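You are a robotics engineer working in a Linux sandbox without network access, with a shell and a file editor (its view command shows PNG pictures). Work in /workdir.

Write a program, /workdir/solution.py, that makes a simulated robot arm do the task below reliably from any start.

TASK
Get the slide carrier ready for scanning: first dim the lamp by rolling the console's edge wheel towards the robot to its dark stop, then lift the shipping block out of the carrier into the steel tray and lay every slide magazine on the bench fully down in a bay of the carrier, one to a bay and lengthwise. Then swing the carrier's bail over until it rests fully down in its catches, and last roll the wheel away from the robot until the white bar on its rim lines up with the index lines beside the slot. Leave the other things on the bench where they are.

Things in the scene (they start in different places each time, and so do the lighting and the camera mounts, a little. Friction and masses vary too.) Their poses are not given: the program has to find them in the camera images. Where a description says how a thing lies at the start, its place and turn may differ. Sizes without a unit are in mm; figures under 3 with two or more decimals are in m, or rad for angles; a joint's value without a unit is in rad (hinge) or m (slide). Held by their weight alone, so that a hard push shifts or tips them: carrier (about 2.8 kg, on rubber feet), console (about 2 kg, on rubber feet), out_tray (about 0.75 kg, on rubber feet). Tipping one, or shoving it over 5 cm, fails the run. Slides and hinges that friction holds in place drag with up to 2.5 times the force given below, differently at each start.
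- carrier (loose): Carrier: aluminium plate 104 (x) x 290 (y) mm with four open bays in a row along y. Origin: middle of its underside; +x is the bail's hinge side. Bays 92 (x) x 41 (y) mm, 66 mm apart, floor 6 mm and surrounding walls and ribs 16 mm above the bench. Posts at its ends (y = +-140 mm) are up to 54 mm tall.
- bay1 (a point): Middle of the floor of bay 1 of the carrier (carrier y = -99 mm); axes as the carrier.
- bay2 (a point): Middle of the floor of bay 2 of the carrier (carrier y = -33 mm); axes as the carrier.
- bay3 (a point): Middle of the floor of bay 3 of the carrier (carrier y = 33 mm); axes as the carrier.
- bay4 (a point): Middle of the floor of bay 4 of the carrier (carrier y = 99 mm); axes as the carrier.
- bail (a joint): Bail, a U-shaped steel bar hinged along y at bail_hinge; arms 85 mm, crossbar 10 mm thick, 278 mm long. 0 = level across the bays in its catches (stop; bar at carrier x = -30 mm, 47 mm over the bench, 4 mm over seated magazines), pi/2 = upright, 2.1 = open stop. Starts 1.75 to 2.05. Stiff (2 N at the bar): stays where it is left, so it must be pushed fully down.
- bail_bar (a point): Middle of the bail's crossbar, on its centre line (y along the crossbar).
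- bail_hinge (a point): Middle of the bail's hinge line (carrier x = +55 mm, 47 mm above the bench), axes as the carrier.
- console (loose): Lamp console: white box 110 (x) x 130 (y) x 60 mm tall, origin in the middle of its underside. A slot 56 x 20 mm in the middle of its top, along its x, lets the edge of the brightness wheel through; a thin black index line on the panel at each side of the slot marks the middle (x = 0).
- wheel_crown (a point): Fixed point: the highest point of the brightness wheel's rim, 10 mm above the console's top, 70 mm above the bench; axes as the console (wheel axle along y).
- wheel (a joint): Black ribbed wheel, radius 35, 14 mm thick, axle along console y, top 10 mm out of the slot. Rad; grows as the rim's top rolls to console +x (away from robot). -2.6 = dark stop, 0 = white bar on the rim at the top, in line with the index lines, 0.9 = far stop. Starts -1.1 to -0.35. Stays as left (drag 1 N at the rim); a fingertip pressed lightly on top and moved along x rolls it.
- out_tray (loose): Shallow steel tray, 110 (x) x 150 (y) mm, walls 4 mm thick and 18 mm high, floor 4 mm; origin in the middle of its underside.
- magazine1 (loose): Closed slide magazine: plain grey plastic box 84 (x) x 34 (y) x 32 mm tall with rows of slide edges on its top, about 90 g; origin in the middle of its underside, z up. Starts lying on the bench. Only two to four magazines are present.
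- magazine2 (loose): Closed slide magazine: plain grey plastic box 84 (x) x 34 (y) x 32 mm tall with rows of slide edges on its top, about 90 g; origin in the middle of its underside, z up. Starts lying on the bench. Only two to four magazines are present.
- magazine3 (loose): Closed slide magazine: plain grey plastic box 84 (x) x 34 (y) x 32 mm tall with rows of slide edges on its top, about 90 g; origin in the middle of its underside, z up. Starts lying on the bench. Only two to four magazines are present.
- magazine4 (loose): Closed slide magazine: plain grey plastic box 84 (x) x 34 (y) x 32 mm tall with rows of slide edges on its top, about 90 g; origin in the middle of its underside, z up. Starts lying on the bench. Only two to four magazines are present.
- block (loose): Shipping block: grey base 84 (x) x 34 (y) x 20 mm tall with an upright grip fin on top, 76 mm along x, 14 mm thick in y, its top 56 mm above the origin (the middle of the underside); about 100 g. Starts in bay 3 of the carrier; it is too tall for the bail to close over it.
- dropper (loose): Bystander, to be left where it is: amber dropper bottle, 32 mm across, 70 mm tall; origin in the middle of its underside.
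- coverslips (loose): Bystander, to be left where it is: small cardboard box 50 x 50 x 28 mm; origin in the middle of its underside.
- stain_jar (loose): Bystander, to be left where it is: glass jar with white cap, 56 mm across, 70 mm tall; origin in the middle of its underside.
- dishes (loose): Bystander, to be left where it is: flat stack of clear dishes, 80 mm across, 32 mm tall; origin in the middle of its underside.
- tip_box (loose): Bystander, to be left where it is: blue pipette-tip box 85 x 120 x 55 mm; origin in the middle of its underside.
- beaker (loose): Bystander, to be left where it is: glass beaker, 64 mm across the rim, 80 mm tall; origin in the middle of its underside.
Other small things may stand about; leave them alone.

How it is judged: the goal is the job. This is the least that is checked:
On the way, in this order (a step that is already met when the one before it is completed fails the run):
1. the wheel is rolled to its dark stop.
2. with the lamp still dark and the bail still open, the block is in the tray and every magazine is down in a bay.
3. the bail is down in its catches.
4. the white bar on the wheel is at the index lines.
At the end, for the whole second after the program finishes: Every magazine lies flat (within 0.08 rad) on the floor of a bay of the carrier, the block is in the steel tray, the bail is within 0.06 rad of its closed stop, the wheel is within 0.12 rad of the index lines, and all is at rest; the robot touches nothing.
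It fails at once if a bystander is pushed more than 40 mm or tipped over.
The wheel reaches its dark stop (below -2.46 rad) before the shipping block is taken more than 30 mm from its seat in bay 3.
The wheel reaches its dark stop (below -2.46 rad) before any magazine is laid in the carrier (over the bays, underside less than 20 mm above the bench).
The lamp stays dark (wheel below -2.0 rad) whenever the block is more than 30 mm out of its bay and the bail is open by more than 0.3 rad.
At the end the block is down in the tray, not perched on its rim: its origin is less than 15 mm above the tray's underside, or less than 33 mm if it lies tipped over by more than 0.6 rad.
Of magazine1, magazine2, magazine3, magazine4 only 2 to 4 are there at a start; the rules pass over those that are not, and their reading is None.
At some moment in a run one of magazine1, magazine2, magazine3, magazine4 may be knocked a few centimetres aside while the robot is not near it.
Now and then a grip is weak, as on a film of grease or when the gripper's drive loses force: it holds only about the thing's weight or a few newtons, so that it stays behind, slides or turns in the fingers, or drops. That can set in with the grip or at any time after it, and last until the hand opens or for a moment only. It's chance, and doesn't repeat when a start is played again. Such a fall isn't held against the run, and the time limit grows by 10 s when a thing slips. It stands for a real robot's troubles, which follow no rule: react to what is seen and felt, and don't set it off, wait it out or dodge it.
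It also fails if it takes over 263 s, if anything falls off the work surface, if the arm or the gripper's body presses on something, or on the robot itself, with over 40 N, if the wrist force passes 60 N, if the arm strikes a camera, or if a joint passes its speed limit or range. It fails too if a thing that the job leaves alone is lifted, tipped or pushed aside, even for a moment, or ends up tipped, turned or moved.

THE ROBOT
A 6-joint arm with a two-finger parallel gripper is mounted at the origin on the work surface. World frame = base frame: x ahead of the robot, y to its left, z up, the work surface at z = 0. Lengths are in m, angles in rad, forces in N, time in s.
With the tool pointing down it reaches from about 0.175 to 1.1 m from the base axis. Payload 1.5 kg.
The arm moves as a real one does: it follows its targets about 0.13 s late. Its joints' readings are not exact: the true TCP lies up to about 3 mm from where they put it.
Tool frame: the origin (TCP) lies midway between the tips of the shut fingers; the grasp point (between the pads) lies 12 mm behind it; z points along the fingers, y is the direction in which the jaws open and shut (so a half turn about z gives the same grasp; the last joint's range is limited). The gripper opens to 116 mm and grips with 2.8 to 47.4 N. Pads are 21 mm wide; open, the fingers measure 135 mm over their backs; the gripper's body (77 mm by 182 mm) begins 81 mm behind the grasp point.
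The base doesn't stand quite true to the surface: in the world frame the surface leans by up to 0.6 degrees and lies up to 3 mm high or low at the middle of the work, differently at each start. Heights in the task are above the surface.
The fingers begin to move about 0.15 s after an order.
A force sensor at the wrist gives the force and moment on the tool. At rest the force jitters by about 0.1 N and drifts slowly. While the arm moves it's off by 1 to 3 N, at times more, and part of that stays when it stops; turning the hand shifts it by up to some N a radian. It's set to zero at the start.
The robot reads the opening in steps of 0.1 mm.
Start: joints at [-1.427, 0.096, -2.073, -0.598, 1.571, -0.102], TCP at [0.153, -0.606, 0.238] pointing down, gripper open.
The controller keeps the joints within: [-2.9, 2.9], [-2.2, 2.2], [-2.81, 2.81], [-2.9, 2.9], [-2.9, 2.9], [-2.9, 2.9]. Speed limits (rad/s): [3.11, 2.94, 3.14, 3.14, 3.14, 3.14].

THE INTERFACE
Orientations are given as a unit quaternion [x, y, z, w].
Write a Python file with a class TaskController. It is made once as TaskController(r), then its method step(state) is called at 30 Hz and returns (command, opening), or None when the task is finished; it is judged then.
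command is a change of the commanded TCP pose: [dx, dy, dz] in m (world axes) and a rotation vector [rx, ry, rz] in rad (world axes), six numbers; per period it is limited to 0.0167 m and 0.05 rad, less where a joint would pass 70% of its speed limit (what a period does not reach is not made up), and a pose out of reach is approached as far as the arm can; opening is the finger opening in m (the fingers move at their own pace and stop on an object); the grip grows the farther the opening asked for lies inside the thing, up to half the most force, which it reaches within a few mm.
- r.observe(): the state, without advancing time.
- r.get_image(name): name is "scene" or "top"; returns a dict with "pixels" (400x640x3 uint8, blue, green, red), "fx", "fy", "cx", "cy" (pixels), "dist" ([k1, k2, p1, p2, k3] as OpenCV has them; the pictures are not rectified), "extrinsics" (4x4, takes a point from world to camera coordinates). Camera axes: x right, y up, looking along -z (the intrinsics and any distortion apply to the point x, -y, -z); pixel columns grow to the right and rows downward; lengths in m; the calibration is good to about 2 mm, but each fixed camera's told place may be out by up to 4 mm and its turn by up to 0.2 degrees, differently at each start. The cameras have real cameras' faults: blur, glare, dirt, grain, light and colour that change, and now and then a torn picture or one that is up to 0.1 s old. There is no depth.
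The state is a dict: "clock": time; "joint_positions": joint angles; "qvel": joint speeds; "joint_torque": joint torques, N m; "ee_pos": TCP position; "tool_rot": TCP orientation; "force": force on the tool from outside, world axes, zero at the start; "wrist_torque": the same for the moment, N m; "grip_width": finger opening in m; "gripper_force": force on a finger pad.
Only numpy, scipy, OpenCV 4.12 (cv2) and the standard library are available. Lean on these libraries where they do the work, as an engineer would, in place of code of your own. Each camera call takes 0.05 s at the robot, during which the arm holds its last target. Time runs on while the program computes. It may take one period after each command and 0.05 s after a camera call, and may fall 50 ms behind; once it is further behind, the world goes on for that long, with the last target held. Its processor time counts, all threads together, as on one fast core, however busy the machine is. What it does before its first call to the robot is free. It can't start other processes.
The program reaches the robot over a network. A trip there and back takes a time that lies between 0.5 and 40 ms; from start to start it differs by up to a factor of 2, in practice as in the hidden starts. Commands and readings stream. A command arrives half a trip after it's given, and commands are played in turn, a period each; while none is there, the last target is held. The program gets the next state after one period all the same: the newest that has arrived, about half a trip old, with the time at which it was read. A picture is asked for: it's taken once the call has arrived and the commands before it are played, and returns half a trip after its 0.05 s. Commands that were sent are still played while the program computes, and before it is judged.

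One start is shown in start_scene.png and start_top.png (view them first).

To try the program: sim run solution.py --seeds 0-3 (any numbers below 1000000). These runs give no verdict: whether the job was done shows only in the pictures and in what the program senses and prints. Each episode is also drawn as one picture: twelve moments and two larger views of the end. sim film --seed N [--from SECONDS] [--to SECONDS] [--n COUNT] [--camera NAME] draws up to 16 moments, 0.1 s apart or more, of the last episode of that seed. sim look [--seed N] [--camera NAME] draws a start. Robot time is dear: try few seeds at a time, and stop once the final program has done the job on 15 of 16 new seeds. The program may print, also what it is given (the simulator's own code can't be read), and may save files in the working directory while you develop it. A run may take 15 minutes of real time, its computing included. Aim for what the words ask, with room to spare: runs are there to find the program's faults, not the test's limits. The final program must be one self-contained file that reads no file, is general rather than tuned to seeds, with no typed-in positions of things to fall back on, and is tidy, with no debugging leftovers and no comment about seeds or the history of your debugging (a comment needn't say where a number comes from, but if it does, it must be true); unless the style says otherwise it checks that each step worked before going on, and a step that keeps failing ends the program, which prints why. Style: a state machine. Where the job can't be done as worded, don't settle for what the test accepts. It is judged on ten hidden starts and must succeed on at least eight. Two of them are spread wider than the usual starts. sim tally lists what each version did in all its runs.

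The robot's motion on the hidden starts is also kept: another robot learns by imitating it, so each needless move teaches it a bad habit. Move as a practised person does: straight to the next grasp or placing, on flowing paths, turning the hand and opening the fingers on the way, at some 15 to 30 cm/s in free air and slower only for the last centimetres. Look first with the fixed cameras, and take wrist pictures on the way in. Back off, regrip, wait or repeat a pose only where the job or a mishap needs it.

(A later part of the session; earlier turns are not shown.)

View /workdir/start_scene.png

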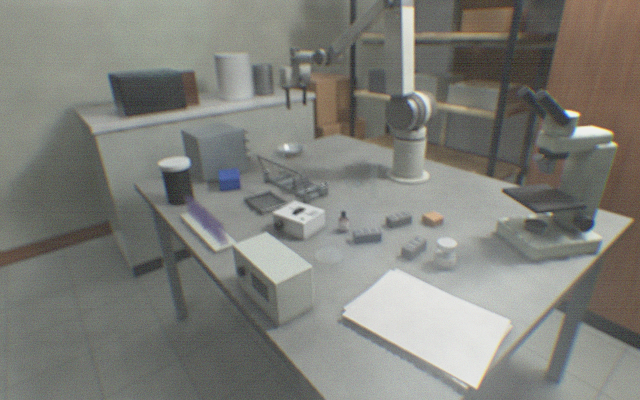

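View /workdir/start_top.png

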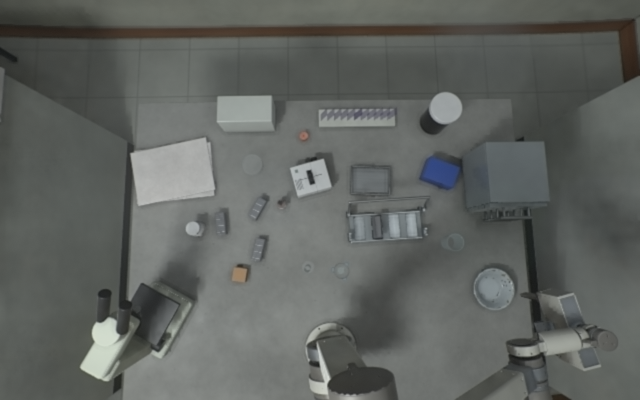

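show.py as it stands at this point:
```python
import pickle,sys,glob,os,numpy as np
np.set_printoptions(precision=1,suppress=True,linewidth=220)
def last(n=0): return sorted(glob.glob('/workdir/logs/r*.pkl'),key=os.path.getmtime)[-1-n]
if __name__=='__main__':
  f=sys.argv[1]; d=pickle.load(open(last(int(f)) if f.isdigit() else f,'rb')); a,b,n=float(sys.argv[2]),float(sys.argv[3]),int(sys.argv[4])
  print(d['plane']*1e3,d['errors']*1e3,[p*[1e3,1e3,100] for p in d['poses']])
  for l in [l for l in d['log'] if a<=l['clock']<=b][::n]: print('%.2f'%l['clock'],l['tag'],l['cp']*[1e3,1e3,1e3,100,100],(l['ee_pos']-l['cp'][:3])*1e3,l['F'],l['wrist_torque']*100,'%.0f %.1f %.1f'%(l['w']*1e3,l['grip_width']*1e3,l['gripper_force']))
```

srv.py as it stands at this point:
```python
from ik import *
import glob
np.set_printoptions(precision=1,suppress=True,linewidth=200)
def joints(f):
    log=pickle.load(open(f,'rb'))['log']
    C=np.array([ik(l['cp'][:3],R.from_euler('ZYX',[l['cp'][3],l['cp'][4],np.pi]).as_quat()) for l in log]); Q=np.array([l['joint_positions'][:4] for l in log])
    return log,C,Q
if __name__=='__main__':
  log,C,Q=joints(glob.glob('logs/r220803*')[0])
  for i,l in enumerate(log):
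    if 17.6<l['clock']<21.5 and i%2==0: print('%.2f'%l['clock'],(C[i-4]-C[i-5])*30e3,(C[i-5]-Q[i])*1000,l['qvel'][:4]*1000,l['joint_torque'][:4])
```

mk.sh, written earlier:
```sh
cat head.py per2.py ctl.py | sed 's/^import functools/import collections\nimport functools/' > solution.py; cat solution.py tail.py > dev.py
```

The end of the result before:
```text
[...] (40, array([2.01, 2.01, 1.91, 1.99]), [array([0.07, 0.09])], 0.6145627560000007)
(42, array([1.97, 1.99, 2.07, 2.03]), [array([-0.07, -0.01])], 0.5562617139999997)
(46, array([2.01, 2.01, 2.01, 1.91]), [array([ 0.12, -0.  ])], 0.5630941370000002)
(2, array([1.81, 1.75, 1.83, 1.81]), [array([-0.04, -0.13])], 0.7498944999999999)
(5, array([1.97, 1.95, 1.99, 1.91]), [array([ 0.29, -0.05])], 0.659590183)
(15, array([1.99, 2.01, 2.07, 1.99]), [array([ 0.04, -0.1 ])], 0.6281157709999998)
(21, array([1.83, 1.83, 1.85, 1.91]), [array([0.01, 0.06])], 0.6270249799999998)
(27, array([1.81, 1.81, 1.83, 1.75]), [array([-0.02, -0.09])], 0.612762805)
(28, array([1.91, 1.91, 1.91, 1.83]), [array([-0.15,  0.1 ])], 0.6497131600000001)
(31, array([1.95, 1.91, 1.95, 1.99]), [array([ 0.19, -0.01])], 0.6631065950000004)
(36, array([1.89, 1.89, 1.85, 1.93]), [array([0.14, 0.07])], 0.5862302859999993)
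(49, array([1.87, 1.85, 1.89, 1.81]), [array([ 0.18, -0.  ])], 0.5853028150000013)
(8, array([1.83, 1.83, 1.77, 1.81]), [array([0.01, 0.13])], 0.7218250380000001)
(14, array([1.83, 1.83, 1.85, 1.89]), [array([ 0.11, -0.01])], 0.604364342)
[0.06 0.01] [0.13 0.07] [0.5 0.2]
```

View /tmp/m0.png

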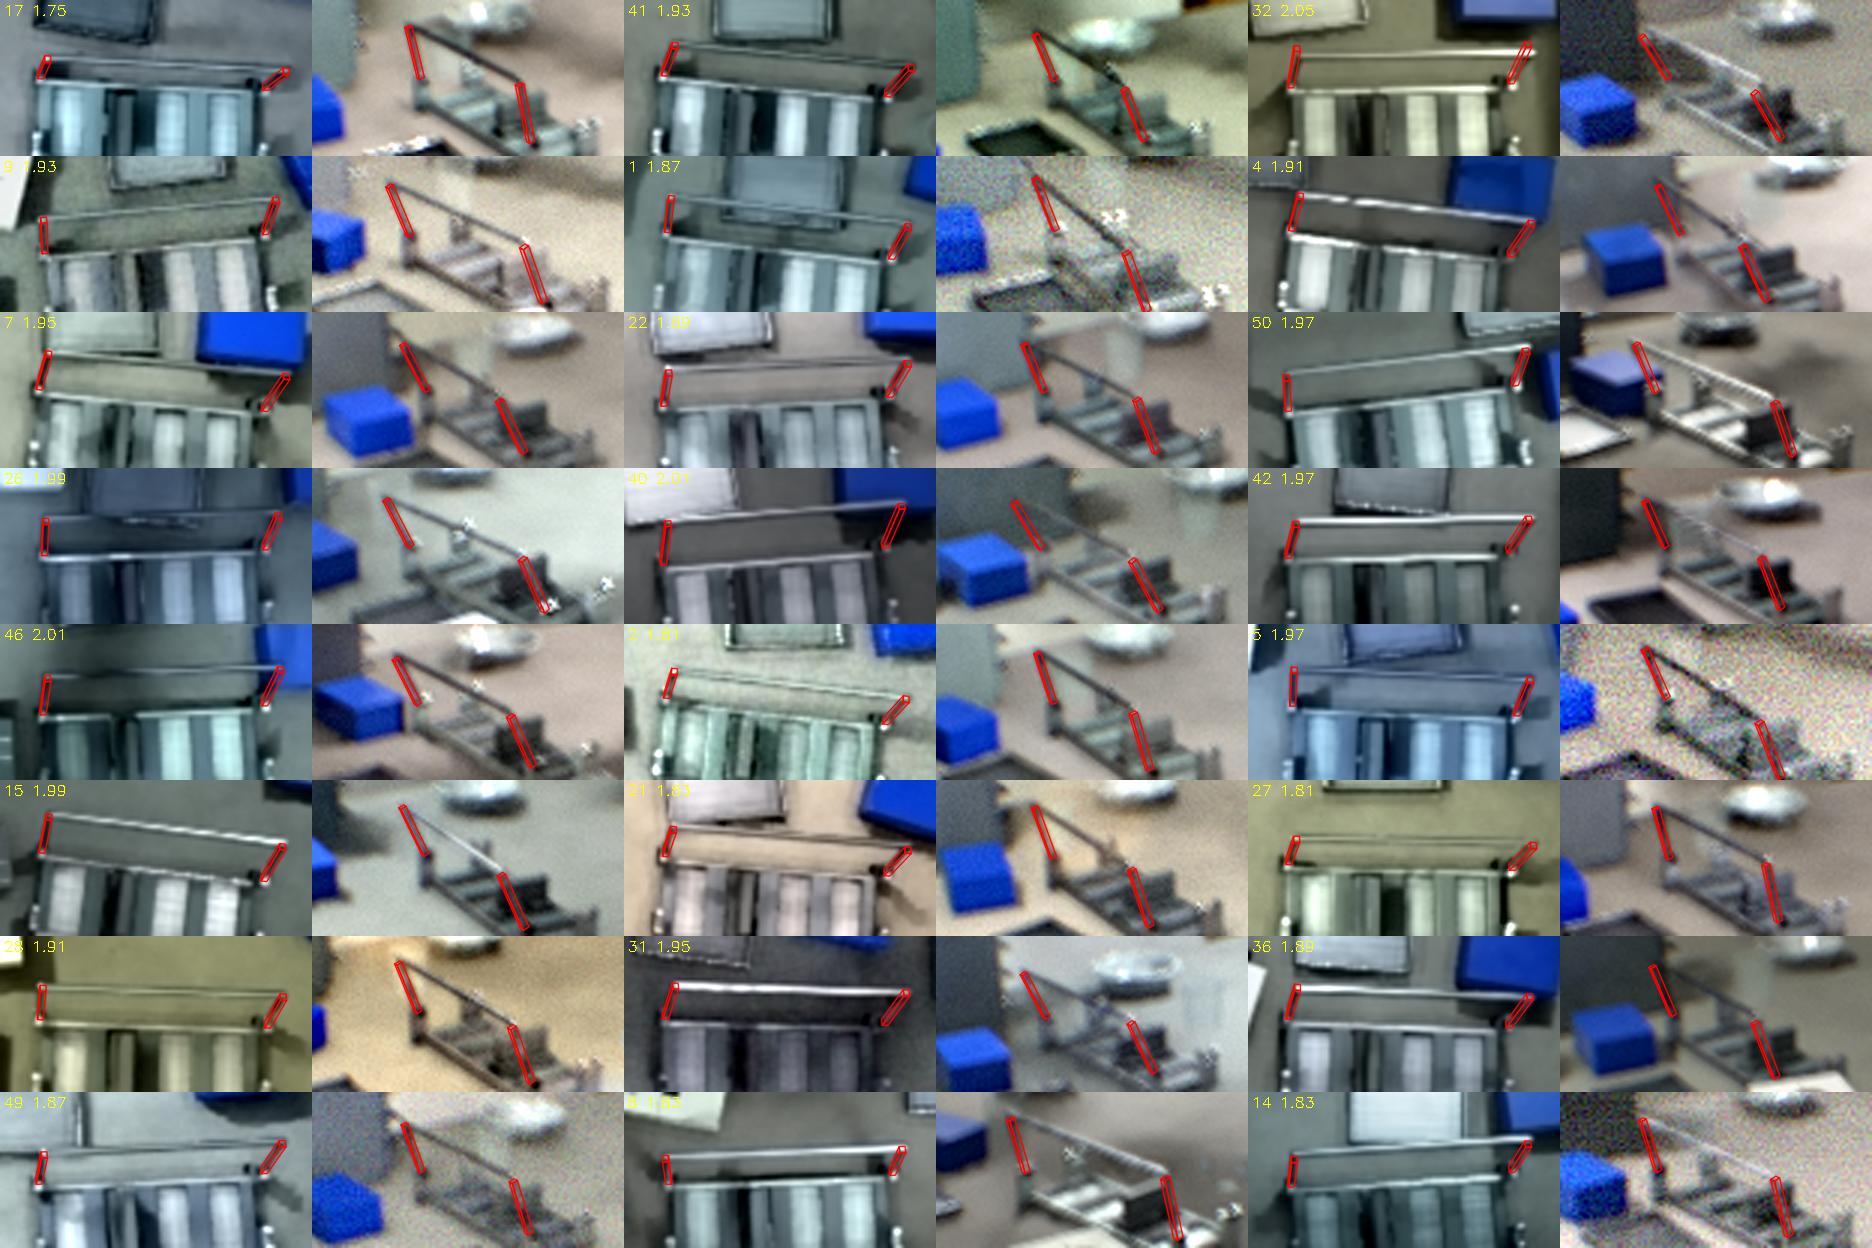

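```bash
cd /workdir; python3 show.py logs/r220806* 40.4 41 1 | tail -n +3; python3 show.py logs/r220628* 25.75 26.2 1| tail -n +3;  python3 show.py logs/r220803* 21.25 21.65 1| tail -n +3; python3 - <<'E'
from srv import *
# fit delay + first-order lag on base joint speed
for f in glob.glob('logs/r2208*'):
  log,C,Q=joints(f); t=np.array([l['clock'] for l in log]); V=np.array([l['qvel'][:4] for l in log])
  n=np.argmax(np.diff(t[2:])>.05)+2; dC=np.gradient(C[:n],axis=0)*30; best=[]
  for tau in (0.001,.02,.04,.06,.08,.1):
    for dl in np.arange(0,.2,.005):
      tt=np.arange(0,n/30,.002); u=np.interp(tt-dl,np.arange(n)/30,dC[:,3]); from scipy.signal import lfilter; a=np.exp(-.002/tau); y=lfilter([1-a],[1,-a],u)
      best.append((np.std(np.interp(np.arange(n)/30,tt,y)-V[:n,3]),tau,dl))
  print(f,sorted(best)[:3])
E
```

```text
40.41 close_bail/travel [ 389.6 -211.9   50.2   -8.9    0. ] [ 0.5 -0.7  5.5] [ 1.8 -0.2  2.2] [ -5.5 -49.9   1.3] 0 0.4 1.2
40.44 close_bail/travel [ 389.6 -211.9   49.6   -8.9    0. ] [ 0.5 -0.7  5. ] [ 1.7 -0.2  2.5] [ -4.1 -48.3  -0.1] 0 0.4 1.2
40.48 close_bail/travel [ 389.5 -211.9   49.    -8.9    0. ] [ 0.4 -0.7  4.6] [ 1.7 -0.2  2.3] [ -5.7 -47.    1.2] 0 0.4 1.2
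40.51 close_bail/travel [ 389.5 -211.9   48.5   -8.9    0. ] [ 0.4 -0.7  4.3] [0.2 1.  8.5] [ 15.3 -20.6   0.7] 0 0.4 4.5
40.54 recover/wait [ 389.5 -211.9   51.3   -8.9    0. ] [ 0.7 -0.9  1. ] [-10.1   8.5  28.3] [190.4 215.3   3.7] 0 0.4 14.3
40.58 recover/wait [ 389.5 -211.9   51.3   -8.9    0. ] [ 0.8 -1.   0.7] [-18.   14.1  43.9] [304.8 381.9   3.1] 0 0.4 22.0
40.61 recover/wait [ 389.5 -211.9   51.3   -8.9    0. ] [ 0.9 -1.1  0.5] [-21.1  16.3  52.2] [353.6 450.8   3.1] 0 0.4 26.3
40.64 recover/wait [ 389.5 -211.9   51.3   -8.9    0. ] [ 0.8 -1.1  0.5] [-18.1  14.1  50. ] [304.  384.9   2.7] 0 0.4 25.0
40.67 recover/wait [ 389.5 -211.9   51.3   -8.9    0. ] [ 0.8 -1.   0.5] [-17.6  13.7  48. ] [297.  374.2   2.9] 0 0.4 24.0
40.71 recover/wait [ 389.5 -211.9   51.3   -8.9    0. ] [ 0.8 -1.   0.6] [-17.   13.5  43.1] [290.6 364.    2. ] 0 0.4 21.6
40.74  [ 389.5 -211.9   51.3   -8.9    0. ] [ 0.8 -1.   0.7] [-16.8  13.3  39.5] [287.1 356.9   1.9] 0 0.4 19.8
25.75 pick_magazine/travel [593.4 274.2  27.4  20.    0. ] [-1.  -1.4 15.4] [-0.8 -0.1 -0.2] [ 2.5 -2.3  0.2] 54 53.9 0.0
25.78 pick_magazine/travel [593.4 274.2  25.   20.    0. ] [-1.1 -1.4 13.6] [ 0.1 -0.4 -0.1] [ 4.3 -0.9  2. ] 54 53.9 0.0
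25.82 pick_magazine/travel [593.4 274.2  22.8  20.    0. ] [-1.2 -1.4 12.1] [-0.1  0.1 -0.1] [ 3.  -1.3  2.1] 54 53.9 0.0
25.85 recover/wait [593.4 274.2  30.9  20.    0. ] [-1.  -1.5  1. ] [-23.9  -4.8  52.1] [-282.4  454.1  -75. ] 54 53.9 29.6
25.88 recover/wait [593.4 274.2  30.9  20.    0. ] [ 1.7 -1.3  0.7] [-21.   -7.6  58.2] [-332.   400.5  -64.1] 54 54.1 29.6
25.92 recover/wait [593.4 274.2  30.9  20.    0. ] [ 4.1 -0.5  0.8] [-13.2  -5.1  41. ] [-233.1  243.3  -40.8] 54 54.1 20.5
25.95 recover/wait [593.4 274.2  30.9  20.    0. ] [ 5.  -0.2  1. ] [-8.3 -3.5 25. ] [-151.9  154.   -24.9] 54 54.1 12.6
25.98 recover/wait [593.4 274.2  30.9  20.    0. ] [ 5.1 -0.   1.1] [-5.8 -2.1 19.8] [-105.5   98.1  -14. ] 54 54.1 10.0
26.02 recover/wait [593.4 274.2  30.9  20.    0. ] [ 5.1 -0.   1.1] [-1.9 -1.  16.6] [-74.   18.8  -1.4] 54 54.1 8.4
26.05  [593.4 274.2  30.9  20.    0. ] [ 5.  -0.1  1.1] [ 0.4 -0.2 12.3] [-44.  -28.5   6.1] 54 54.1 6.2
21.27 place_magazine/travel [456.1   2.4  23.2  -8.2   0. ] [4.3 1.4 9.7] [ 0.1 -0.  -0.6] [ 1.  -3.1  1.2] 25 33.9 23.7
21.31 place_magazine/travel [456.1   2.4  22.4  -8.2   0. ] [3.6 1.1 8.6] [-0.3  0.3 -0.4] [1.1 0.7 0.3] 25 33.9 23.7
21.34 place_magazine/release/wait [456.1   2.4  28.8  -8.2   0. ] [3.6 0.8 1. ] [-7.8  0.  23.2] [ 32.3 159.2   1.8] 48 33.9 23.7
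21.38 place_magazine/release/wait [456.1   2.4  28.8  -8.2   0. ] [3.9 0.4 0.3] [-16.6  -0.9  31.9] [ 24.1 333.7 -11.2] 48 33.9 23.9
21.41 place_magazine/release/wait [456.1   2.4  28.8  -8.2   0. ] [ 3.9  0.1 -0.4] [-13.8  -1.6  33.1] [ 11.2 271.2 -12.5] 48 34.2 24.0
21.44 place_magazine/release [456.1   2.4  28.8  -8.2   0. ] [ 3.9  0.  -0.4] [-9.7  1.  21.9] [ 63.4 191.   -7.5] 48 34.2 23.9
21.58 place_magazine/release/fingers_still [456.1   2.4  28.8  -8.2   0. ] [ 2.6 -0.   0.8] [-0.1 -0.3  0.2] [-3.4 -2.4 -0.6] 48 41.3 0.2
21.62 place_magazine/release/fingers_still [456.1   2.4  28.8  -8.2   0. ] [ 2.3 -0.   0.9] [ 0.1 -0.2  0.5] [ 1.3 -1.5 -1. ] 48 44.6 0.0
21.65 place_magazine/release/fingers_still [456.1   2.4  28.8  -8.2   0. ] [ 2.  -0.1  0.9] [-0.1 -0.   0.5] [ 2.5 -0.5 -0.1] 48 46.3 0.0
logs/r220806_29066.pkl [(np.float64(0.016841754649029022), 0.06, np.float64(0.11)), (np.float64(0.016864167544469014), 0.04, np.float64(0.125)), (np.float64(0.01687300215957455), 0.06, np.float64(0.105))]
logs/r220803_29070.pkl [(np.float64(0.01867817516070975), 0.04, np.float64(0.13)), (np.float64(0.018738723421170278), 0.04, np.float64(0.135)), (np.float64(0.018746745704517453), 0.06, np.float64(0.115))]
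```

```bash
cd /workdir && ls -la && cat mk.sh head.py tail.py && cat ctl.py
```

```bash
cd /workdir && sed -n 1,420p per2.py
```

```bash
cd /workdir && sed -n 421,1000p per2.py
```

```text
total 1044
drwxr-xr-x  5 agent agent   4096 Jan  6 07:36 .
drwxr-xr-x 23 root  root    4096 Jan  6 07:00 ..
-rw-r--r--  1 agent agent  21860 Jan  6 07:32 ctl.py
drwxr-xr-x  2 agent agent   4096 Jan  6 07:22 data
-rw-r--r--  1 agent agent  53976 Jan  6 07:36 dev.py
-rw-r--r--  1 agent agent   1798 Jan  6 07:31 hand.py
-rw-r--r--  1 agent agent    378 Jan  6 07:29 head.py
-rw-r--r--  1 agent agent    254 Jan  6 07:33 hs.py
-rw-r--r--  1 agent agent    963 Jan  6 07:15 ik.py
-rw-r--r--  1 agent agent    783 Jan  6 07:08 kin.py
-rw-r--r--  1 agent agent    785 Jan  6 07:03 lib0.py
drwxr-xr-x  2 agent agent   4096 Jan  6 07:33 logs
-rw-r--r--  1 agent agent   1995 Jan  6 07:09 mean.py
-rw-r--r--  1 agent agent    141 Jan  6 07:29 mk.sh
-rw-r--r--  1 agent agent  22849 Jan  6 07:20 per.py
-rw-r--r--  1 agent agent  30318 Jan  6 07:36 per2.py
drwxr-xr-x  2 agent agent   4096 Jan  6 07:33 pics
-rw-r--r--  1 agent agent    352 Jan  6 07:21 probe.py
-rw-r--r--  1 agent agent   1405 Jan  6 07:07 probe2.py
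-rw-r--r--  1 agent agent   2340 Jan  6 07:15 probe3.py
-rw-r--r--  1 agent agent    684 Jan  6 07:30 show.py
-rw-r--r--  1 agent agent  52575 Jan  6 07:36 solution.py
-rw-r--r--  1 agent agent    573 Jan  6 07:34 srv.py
-rw-r--r--  1 agent agent 469757 Jan  1  1970 start_scene.png
-rw-r--r--  1 agent agent 229907 Jan  1  1970 start_top.png
-rw-r--r--  1 agent agent   1640 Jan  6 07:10 t1.py
-rw-r--r--  1 agent agent   2277 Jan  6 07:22 t10.py
-rw-r--r--  1 agent agent   1330 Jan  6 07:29 t11.py
-rw-r--r--  1 agent agent   1217 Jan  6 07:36 t12.py
-rw-r--r--  1 agent agent   1036 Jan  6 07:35 t13.py
-rw-r--r--  1 agent agent   1857 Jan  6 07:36 t14.py
-rw-r--r--  1 agent agent   1726 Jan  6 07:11 t2.py
-rw-r--r--  1 agent agent    869 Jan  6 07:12 t3.py
-rw-r--r--  1 agent agent    415 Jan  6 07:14 t4.py
-rw-r--r--  1 agent agent    521 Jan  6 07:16 t5.py
-rw-r--r--  1 agent agent    820 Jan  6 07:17 t6.py
-rw-r--r--  1 agent agent   1134 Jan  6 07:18 t7.py
-rw-r--r--  1 agent agent   1817 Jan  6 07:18 t8.py
-rw-r--r--  1 agent agent   1148 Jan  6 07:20 t9.py
-rw-r--r--  1 agent agent   1401 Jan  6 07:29 tail.py
-rw-r--r--  1 agent agent   1004 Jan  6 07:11 truth.py
-rw-r--r--  1 agent agent   2161 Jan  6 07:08 v1.py
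-rw-r--r--  1 agent agent    984 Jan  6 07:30 view.py
-rw-r--r--  1 agent agent    518 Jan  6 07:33 view2.py
-rw-r--r--  1 agent agent   9803 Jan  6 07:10 vis.py
-rw-r--r--  1 agent agent   4579 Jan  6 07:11 vis2.py
cat head.py per2.py ctl.py | sed 's/^import functools/import collections\nimport functools/' > solution.py; cat solution.py tail.py > dev.py
"""Gets the slide carrier ready for scanning.

Things are found in the two fixed cameras by a coarse search for their outlines and a fine fit of box
models. The cameras are calibrated as the job goes on, against each other, the hand and what it touches.
A state machine does the job; each state is a generator that yields once per control period and returns
the next state.
"""


import pickle, os, time
_Base = TaskController
class TaskController(_Base):
    def __init__(self, r):
        self.log=[]; self.pics=[]; self.cur=''; self.said=[]
        outer=self
        class Spy:
            def observe(s): 
                st=r.observe(); outer.pics.append(('state',st)); return st
            def get_image(s,n):
                im=r.get_image(n); outer.pics.append((n,im)); return im
        super().__init__(Spy())
    def say(self,t):
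        self.said.append((self.hand.state['clock'],t)); super().say(t)
    def step(self, st):
        try: c=super().step(st)
        except Exception:
            import traceback; traceback.print_exc(file=__import__('sys').stdout); c=None
        h=self.hand; g=self.machine; names=[]
        while g is not None and hasattr(g,'gi_yieldfrom'): names.append(g.__name__); g=g.gi_yieldfrom
        self.log.append(dict(st,cp=h.pose.copy(),w=h.opening,tag='/'.join(names[1:]),F=h.force.copy()))
        if c is None:
            b=self.bench; f='logs/r%d_%d.pkl'%(time.time()%1e6,os.getpid())
            hs=[(b.cameras.index(cam),p,cam.project(p)-uv,1/np.linalg.norm(w,axis=0)) for cam,i,p,uv,w in b.sightings if i<0]
            pickle.dump(dict(log=self.log,pics=self.pics,said=self.said,plane=b.plane,errors=b.errors,poses=[t.pose for t in b.landmarks],hs=hs,touches=b.touches,light=b.light),open(f,'wb')); print(f)
        return c


# ---------------------------------------------------------------- moving the hand

PERIOD = 1 / 30
SPEED, TURN_SPEED, ACCELERATION = 0.28, 1.25, 0.8
FINGER = 10.5  # half the width of a fingertip, mm


def orientation(pose):
    """The hand points down, its jaws along y turned by yaw, its body leaning towards x by lean."""
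    return Rotation.from_euler("ZYX", [pose[3], pose[4], np.pi])


def rounded(corners, radius):
    """Points 1 mm apart along the path through `corners`, which are rounded, and their distances along it."""
    corners = np.array(corners)
    corners = corners[np.r_[True, np.linalg.norm(np.diff(corners, axis=0), axis=1) > 0.1 * MM]]
    t = np.linspace(0, 1, 60)[:, None]
    parts = [corners[:1]]
    for i in range(1, len(corners) - 1):
        legs = corners[[i - 1, i + 1]] - corners[i]
        lengths = np.linalg.norm(legs, axis=1)
        cut = np.minimum(radius, lengths * [0.7 if i == 1 else 0.5, 0.7 if i == len(corners) - 2 else 0.5])
        first, last = corners[i] + legs * (np.minimum(cut, 2 * cut.min()) / lengths)[:, None]
        parts.append((1 - t) ** 2 * first + 2 * t * (1 - t) * corners[i] + t ** 2 * last)
    points = np.vstack([*parts, corners[-1:]])
    length = np.r_[0, np.cumsum(np.linalg.norm(np.diff(points, axis=0), axis=1))]
    even = np.linspace(0, max(length[-1], 1e-6), int(length[-1] / MM) + 5)
    return np.column_stack([np.interp(even, length, column) for column in points.T]), even


def trajectory(start, via, goal, radius, speed, landing, overrun):
    """One pose for each period. The hand turns in the middle of the way, and if `landing` is given,
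    slows down to that speed for the last `overrun` m."""
    points, length = rounded([p[:3] for p in (start, *via, goal)], radius)
    step, total = length[1], length[-1]
    begin, end = min(0.04, 0.2 * total), total - min(0.09, 0.3 * total)
    t = np.clip((length - begin) / (end - begin), 0, 1)
    poses = np.c_[points, start[3:] + np.outer(t * t * (3 - 2 * t), goal[3:] - start[3:])]
    bend = np.r_[0, np.linalg.norm(np.diff(points, 2, axis=0), axis=1), 0] / step ** 2
    turning = np.linalg.norm(np.gradient(poses[:, 3:], step, axis=0), axis=1)
    limit = np.minimum(speed, np.minimum(np.sqrt(1.4 * ACCELERATION / (bend + 1e-6)), TURN_SPEED / (turning + 1e-6)))
    if landing:
        limit = np.minimum(limit, landing + 3.5 * np.maximum(total - overrun - length, 0))
    limit[[0, -1]] = 0.005
    gain = 2 * ACCELERATION * length
    square = np.minimum.accumulate(limit ** 2 - gain) + gain
    pace = np.sqrt(np.minimum.accumulate((square + gain)[::-1])[::-1] - gain)
    times = np.r_[0, np.cumsum(2 * step / (pace[1:] + pace[:-1]))]
    ticks = np.linspace(0, times[-1], int(times[-1] / PERIOD) + 2)[1:]
    return np.column_stack([np.interp(ticks, times, column) for column in poses.T])


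class Mishap(Exception):
    """A step did not work out."""


class Dropped(Mishap):
    pass


class Hand:
    """The commanded pose and opening, the latest readings, and the moves built on them."""

    def __init__(self, state):
        self.state = state
        self.sent_position, self.sent_orientation = np.array(state["ee_pos"]), Rotation.from_quat(state["tool_rot"])
        self.pose = np.r_[self.sent_position, self.sent_orientation.as_euler("ZYX")[0], 0.0]
        self.opening = state["grip_width"]
        self.held_width = None
        self.zero = np.zeros(6)

    def command(self):
        wanted = orientation(self.pose)
        shift, twist = self.pose[:3] - self.sent_position, (wanted * self.sent_orientation.inv()).as_rotvec()
        shift, twist = (v * min(1, most / (np.linalg.norm(v) + 1e-12)) for v, most in ((shift, 0.016), (twist, 0.048)))
        self.sent_position = self.sent_position + shift
        self.sent_orientation = Rotation.from_rotvec(twist) * self.sent_orientation
        return np.r_[shift, twist], float(self.opening)

    @property
    def position(self):
        return np.array(self.state["ee_pos"])

    @property
    def wrench(self):
        return np.r_[self.state["force"], self.state["wrist_torque"]] - self.zero

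    @property
    def force(self):
        return self.wrench[:3]

    def wait(self, seconds):
        for _ in range(round(seconds / PERIOD)):
            yield

    def travel(self, poses, radius=0.06, speed=SPEED, landing=0.0, overrun=0.0, touch=None, most=15.0, opening=None):
        """Follows a path. With `touch` (N), stops and returns True when the end of the path meets something."""
        path = trajectory(self.pose, poses[:-1], poses[-1], radius, speed, landing, overrun)
        start = self.pose
        for pose in [*path, *[path[-1]] * (4 if touch else 0)]:
            self.pose = pose.copy()
            if opening is not None and np.linalg.norm(self.position - start[:3]) > 0.035:
                self.opening = opening
            yield
            if self.held_width and self.state["grip_width"] < self.held_width - 4 * MM:
                yield from self.halt(path, pose)
                raise Dropped("it slipped out of the fingers")
            arriving = np.linalg.norm(self.position - path[-1, :3]) < 0.05 and np.linalg.norm(pose[:2] - path[-1, :2]) < 0.01
            if touch and arriving and self.force[2] > touch:
                self.pose[2] = self.position[2] - 1 * MM
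                return True
            if np.linalg.norm(self.force) > most:
                self.pose[:3] = self.position + 3 * MM * self.force / np.linalg.norm(self.force)
                raise Mishap("the hand ran into something")
            if np.linalg.norm(self.force) < 2.0 and (touch is None or not arriving):
                self.zero += 0.05 * self.wrench
        return False

    def halt(self, path, pose):
        """Brakes along the path."""
        index = np.abs(path - pose).sum(1).argmin()
        for ahead in np.cumsum(np.linspace(0.85, 0.15, 6)):
            self.pose = np.array([np.interp(index + ahead, np.arange(len(path)), column) for column in path.T])
            yield

    def fingers_still(self):
        """Waits until the fingers have stopped."""
        for _ in range(45):
            before = self.state["grip_width"]
            yield
            if abs(self.state["grip_width"] - before) < 0.4 * MM:
                return


# ---------------------------------------------------------------- the job

LOW_FLIGHT, HIGH_FLIGHT = 92, 158  # mm above the bench: over the bottles and the console; over the open bail
MAGAZINE_GRIP, BLOCK_GRIP = 15.5, 38  # height of the fingertips above the underside of the thing held, mm
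PRESS = 6.5  # on the wheel, N
STROKE = 24  # how far the fingertip goes to either side of the wheel's crown, mm
SAG = 2 * MM  # how much deeper the soft corner of a fingertip sinks into the rim than its flat
TRIES = 5


def rim_contact(u):
    """With the fingertip u mm from the crown: the rim's angle under it, and how far it has rolled the wheel."""
    flat = np.clip(u, -FINGER, FINGER)
    angle = np.arcsin(np.clip((u - flat) / WHEEL_RADIUS, -0.9, 0.9))
    return angle, angle + flat / WHEEL_RADIUS


class TaskController:
    def __init__(self, r):
        cv2.setNumThreads(1)
        self.robot = r
        self.hand = Hand(r.observe())
        self.bench = None
        self.magazines, self.free_bays = [], list(BAYS)
        self.bail_angle = self.wheel_angle = None
        self.failures = collections.Counter()
        self.machine = self.run()

    def step(self, state):
        self.hand.state = state
        try:
            next(self.machine)
        except StopIteration:
            return None
        return self.hand.command()

    def run(self):
        state = self.survey
        while state:
            try:
                state = yield from state()
            except Mishap as mishap:
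                name = state.__name__
                self.failures[name] += 1
                self.say(f"{name}: {mishap}")
                if self.failures[name] >= TRIES:
                    self.say(f"giving up: {name} failed {TRIES} times")
                    return
                state = yield from self.recover(state, mishap)
        self.say("done")

    def say(self, text):
        print(f"{self.hand.state['clock']:6.1f} s  {text}")

    def recover(self, state, mishap):
        yield from self.hand.wait(0.2)
        return None

    # -- helpers

    def look(self, frames=1, cameras=2):
        shots = [[self.robot.get_image(name) for _ in range(frames)] for name in ("top", "scene")[:cameras]]
        if self.bench is None:
            self.bench = Bench([Camera(shots[0][0], blur=0.75), Camera(shots[1][0], blur=1.0)])
        state = self.robot.observe()
        return [Picture(camera, s, state) for camera, s in zip(self.bench.cameras, shots)]

    def above(self, place, mm):
        return np.r_[place[:2], self.bench.height(place) + mm * MM, place[3:]]

    def route(self, goal, hang=0.0):
        """Way up from here, across and down to `goal`, for a load that hangs `hang` mm below the fingertips."""
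        carrier, start = self.bench.carrier, self.hand.pose
        reach = 45 if hang else 20

        def meets_bail(places):
            x, y = np.vstack([carrier.local(np.linspace(a, b, 60)) for a, b in zip(places, places[1:])]).T
            bar = bail_bar(self.bail_angle)[0]
            return self.bail_angle > 0.3 and ((abs(y) < 185) & (x > HINGE[0] - 3 - reach) & (x < bar + 8 + reach)).any()

        places = [start[:2], goal[:2]]
        ends = carrier.local(np.array(places))
        if meets_bail(places):
            side = np.sign(ends[abs(ends[:, 1]).argmax(), 1])
            detour = [places[0], carrier.at(-10, side * 200)[:2], places[1]]
            if abs(ends[:, 1]).max() > 185 and not meets_bail(detour):
                places = detour
        # Swing round the base rather than cutting in towards it, where glassware may stand.
        line = np.vstack([np.linspace(a, b, 30) for a, b in zip(places, places[1:])])
        radii = np.linalg.norm(line, axis=1)
        least = min(radii[0], radii[-1], 0.45)
        if radii.min() < least - 0.015:
            places.insert(radii.argmin() // 30 + 1, line[radii.argmin()] * least / radii.min())
        height = (HIGH_FLIGHT if meets_bail(places) else LOW_FLIGHT) + hang
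        way = [self.above(place, height) for place in places]
        if start[2] > way[0][2]:
            way = way[1:]
        return way + [goal]

    def calibrate(self, pictures):
        self.bench.sight_hand(pictures)
        self.bench.adjust()

    def note_touch(self, point, mm):
        """The fingertips, at `point`, are known to be `mm` above the bench."""
        self.bench.touches.append(point - mm * MM * UP)

    # -- states

    def survey(self):
        pictures = self.look(frames=2)
        bench = self.bench
        bench.find_fixtures(*pictures)
        self.magazines = [m for m in bench.find_magazines(pictures, 9) if m.evidence > MAGAZINE_EVIDENCE][:4]
        for magazine in self.magazines:
            bench.enrol(magazine, magazine.matches)
        bench.adjust()
        self.bail_angle = bench.find_bail(pictures)
        self.say(f"found {len(self.magazines)} magazines; the bail stands at {self.bail_angle:.2f} rad")
        yield
        return self.dim_lamp

    def wheel_pose(self, u, above=0.0):
        console = self.bench.console
        height = WHEEL_AXLE + WHEEL_RADIUS * np.cos(rim_contact(u)[0]) + above
        return np.r_[console.at(u, 0, height), console.pose[2], 0]

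    def stroke(self, way, amount=np.inf, start=STROKE):
        """Rolls the wheel with one stroke towards console +x (way = 1) or -x (-1), by `amount` rad at most.
        Returns how far it rolled and whether it met its stop."""
        hand, console = self.hand, self.bench.console
        u = -way * start
        landing = self.wheel_pose(u, -8)
        if np.linalg.norm(hand.pose[:2] - landing[:2]) < 0.07:
            path = [self.above(hand.pose, 80), self.above(landing, 80), landing]
        else:
            path = self.route(landing)
        hand.opening = 0.0 if hand.pose[2] > 0.1 else hand.opening
        if not (yield from hand.travel(path, landing=0.018, overrun=10 * MM, touch=1.8, opening=0.0)):
            raise Mishap("the fingertip did not meet the wheel")
        offset = hand.position[2] - self.wheel_pose(u)[2] - 1 * MM
        first = rim_contact(console.local(hand.position)[0])[1]
        along = turn(console.pose[2])[:, 0]
        speed, drags, crown, blocked, rolled = 0.0, [], [], 0, 0.0
        for _ in range(150):
            here = console.local(hand.position)[0]
            angle, phase = rim_contact(here)
            rolled = way * (phase - first)
            ahead, up = hand.force @ along, hand.force[2]
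            drag = -way * (ahead * np.cos(angle) - up * np.sin(angle))
            usual = np.median(drags) if len(drags) > 8 else 2.5
            blocked = blocked + 1 if drag > max(usual + 1.8, 3.2) else 0
            if up > 3:
                drags.append(drag)
                if abs(here) < FINGER - 3:
                    crown.append(hand.position)
            left = min((amount - rolled) * WHEEL_RADIUS, STROKE - way * here) - 0.17 * speed
            if blocked >= 4 or left < 0.3:
                break
            speed = min(speed + 8, 50, 7 + 4 * left)
            u += way * speed * PERIOD
            offset += np.clip(2.5 * (up - PRESS), -15, 15) * MM * PERIOD
            sag = np.interp(-way * u, (8, 16), (0, SAG))
            hand.pose = self.wheel_pose(u) + np.r_[0, 0, offset - sag, 0, 0]
            yield
        if len(crown) > 4:
            self.note_touch(np.median(crown, 0), WHEEL_AXLE + WHEEL_RADIUS)
        hand.pose[:2] = self.wheel_pose(here + way * (0.17 * speed if blocked < 4 else 0))[:2]
        return rolled + 0.17 * speed / WHEEL_RADIUS, blocked >= 4

    def dim_lamp(self):
        total = 0.0
        for _ in range(4):
            rolled, stopped = yield from self.stroke(-1)
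            total += rolled
            if stopped and total > 1.3:
                self.wheel_angle = WHEEL_DARK
                self.say(f"the wheel met its dark stop after {total:.2f} rad")
                yield from self.hand.travel([self.hand.pose + np.r_[0, 0, 8 * MM, 0, 0]], most=25)
                yield from self.hand.wait(0.1)
                self.calibrate(self.look())
                return self.pick_block
        raise Mishap("the wheel's dark stop was not felt")

    def grip(self, thing, width):
        """Shuts the fingers on a thing `width` mm wide, and looks at the hand meanwhile."""
        hand = self.hand
        hand.opening = (width - 9) * MM
        yield from hand.wait(0.17)
        pictures = self.look()
        self.calibrate(pictures)
        yield
        self.grip_offset = (thing.pose[:2] - hand.position[:2]) @ turn(hand.pose[3])[:2, 0] / MM
        yield from hand.fingers_still()
        if abs(hand.state["grip_width"] / MM - width) > 3:
            raise Mishap(f"the fingers shut to {hand.state['grip_width'] / MM:.0f} mm instead of {width}")
        hand.held_width = hand.state["grip_width"]
        self.grip_height = (hand.position[2] - self.bench.height(hand.position)) / MM

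    def release(self, width):
        """Opens the fingers to `width` mm and returns pictures taken meanwhile."""
        hand = self.hand
        hand.held_width, hand.opening = None, width * MM
        yield from hand.wait(0.1)
        if self.magazines:
            self.follow_magazines(self.look())
        yield
        yield from hand.fingers_still()

    def follow_magazines(self, pictures):
        bench = self.bench
        self.magazines.sort(key=lambda m: np.linalg.norm(m.pose[:2] - bench.carrier.pose[:2]))
        magazine, *others = self.magazines
        if not bench.still_there(magazine, pictures):
            found = [m for m in bench.find_magazines(pictures, 3, magazine.pose, 0.09)
                     if m.evidence > MAGAZINE_EVIDENCE - 0.15 and not any(o.covers(m.pose, 20, 12) for o in others)]
            self.say(f"looked again: {[(np.round((m.pose - magazine.pose) * 1000), round(m.evidence, 2)) for m in found]}")
            if found and np.linalg.norm(found[0].pose[:2] - magazine.pose[:2]) > 4 * MM:
                self.magazines[0] = found[0]

    def pick_block(self):
        carrier = self.bench.carrier
        goal = np.r_[carrier.at(0, BLOCK_BAY, 6 + BLOCK_GRIP), carrier.pose[2], 0]
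        if (yield from self.hand.travel(self.route(goal), landing=0.05, overrun=16 * MM, touch=5, opening=40 * MM)):
            raise Mishap("a finger landed on the block")
        yield from self.grip(Thing(self.bench, BLOCK, np.r_[carrier.at(0, BLOCK_BAY)[:2], carrier.pose[2]]), 14)
        self.grip_height -= 6
        return self.place_block

    def place_block(self):
        hand, tray, carrier = self.hand, self.bench.tray, self.bench.carrier
        goal = np.r_[tray.at(-self.grip_offset, 0, 4 + self.grip_height - 6), tray.pose[2], 0]
        # If the bail overhangs the tray, come down beyond it and move in underneath.
        beyond = max(bail_bar(self.bail_angle)[0] + 62 - carrier.local(goal)[0], 0) * MM
        outside = goal + np.r_[beyond * turn(carrier.pose[2])[:, 0], 0, 0]
        height = HIGH_FLIGHT + self.grip_height
        path = [self.above(hand.pose, height), self.above(outside, height)]
        if beyond:
            path += [self.above(outside, self.grip_height + 65), self.above(goal, self.grip_height + 40)]
        if not (yield from hand.travel(path + [goal], landing=0.022, overrun=7 * MM, touch=3)):
            raise Mishap("the block did not meet the tray's floor")
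        self.say(f"block down, {(hand.position[2] - goal[2]) / MM - 6:+.1f} mm from the height expected")
        yield from self.release(34)
        return self.pick_magazine

    def hand_clearance(self, pose):
        """Least distance (mm) between the hand's body and the bail."""
        local = orientation(pose).inv().apply(self.bench.bail_points(self.bail_angle) - pose[:3]) / MM
        return np.linalg.norm(np.maximum(abs(local - [0, 0, -150]) - [30, 91, 47], 0), axis=1).min() - 5

    def pick_magazine(self):
        magazine = self.magazines[0]
        yaw = (magazine.pose[2] - self.bench.carrier.pose[2] + np.pi / 2) % np.pi - np.pi / 2 + self.bench.carrier.pose[2]
        goals = [np.r_[magazine.at(z=MAGAZINE_GRIP + 5 * abs(lean)), yaw, lean] for lean in np.arange(0, -0.65, -0.1)]
        goal = max(goals, key=lambda g: min(4, *[self.hand_clearance(g + np.r_[0, 0, z, 0, 0]) for z in (0, 0.02)]))
        if (yield from self.hand.travel(self.route(goal), landing=0.05, overrun=16 * MM, touch=5, opening=54 * MM)):
            raise Mishap("the hand landed on something")
        yield from self.grip(magazine, 34)
        return self.place_magazine

    def place_magazine(self):
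        hand, carrier = self.hand, self.bench.carrier
        bay = self.free_bays[0]
        goal = np.r_[carrier.at(-self.grip_offset, bay, 6 + self.grip_height - 6), carrier.pose[2], hand.pose[4]]
        if not (yield from hand.travel(self.route(goal, self.grip_height), landing=0.018, overrun=7 * MM, touch=3)):
            raise Mishap("the magazine did not meet the bay's floor")
        high = (hand.position[2] - goal[2]) / MM - 6
        self.say(f"magazine down, {high:+.1f} mm from the height expected")
        self.magazines.pop(0)
        self.free_bays.remove(bay)
        yield from self.release(48)
        return self.pick_magazine if self.magazines else self.close_bail

    def close_bail(self):
        hand, carrier = self.hand, self.bench.carrier

        def beside(angle, x, z):
            bar = bail_bar(angle) + [x, z]
            return np.r_[carrier.at(bar[0], 0, bar[1]), carrier.pose[2], 0]

        # Push the bar over with the side of the fingers, then press it home with their tips.
        side, handover = FINGER + 5, 0.75
        behind = beside(self.bail_angle + 0.1, side + 3, -8)
        path = [self.above(hand.pose, HIGH_FLIGHT - 5), self.above(behind, HIGH_FLIGHT - 5), behind]
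        yield from hand.travel(path, radius=0.03, opening=0.0)
        angles = np.linspace(self.bail_angle, handover, 12)
        path = [beside(a, side, z) for a, z in zip(angles, np.linspace(-7, -12, 12))]
        path += [beside(handover, side + 5, 0), beside(handover, side + 2, 13), beside(handover, 4, 12)]
        angles = np.linspace(handover, 0, 8)
        path += [beside(a, x, 5) for a, x in zip(angles, np.linspace(4, -2, 8))] + [beside(0, -2, -7)]
        if not (yield from hand.travel(path, speed=0.12, landing=0.015, overrun=12 * MM, touch=11, most=25)):
            raise Mishap("the bail's stop was not felt")
        high = (hand.position[2] - beside(0, 0, 5)[2]) / MM
        self.say(f"bail down, {high:+.1f} mm from the height expected")
        if high > 3.5:
            raise Mishap("the bail stopped short of its catches")
        self.bail_angle = 0.0
        return self.set_wheel

    def set_wheel(self):
        for _ in range(4):
            way, amount = -np.sign(self.wheel_angle), abs(self.wheel_angle)
            if amount < 0.06:
                break
            start = np.clip(amount * WHEEL_RADIUS - FINGER, amount * WHEEL_RADIUS / 2, STROKE)
            rolled, _ = yield from self.stroke(way, amount, min(start, STROKE))
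            self.wheel_angle += way * rolled
        return self.check_wheel

    def check_wheel(self):
        hand, console = self.hand, self.bench.console
        aside = self.above(np.r_[console.pose[:2] + [-0.02, -0.13], hand.pose[2:]], 130)
        yield from hand.travel([self.above(hand.pose, 105), aside], most=25)
        yield from hand.wait(0.2)
        angle = self.bench.find_wheel_bar(self.look(frames=2, cameras=1)[0])
        self.say(f"wheel reckoned at {self.wheel_angle:+.3f}, seen at {angle}")
        return None
```

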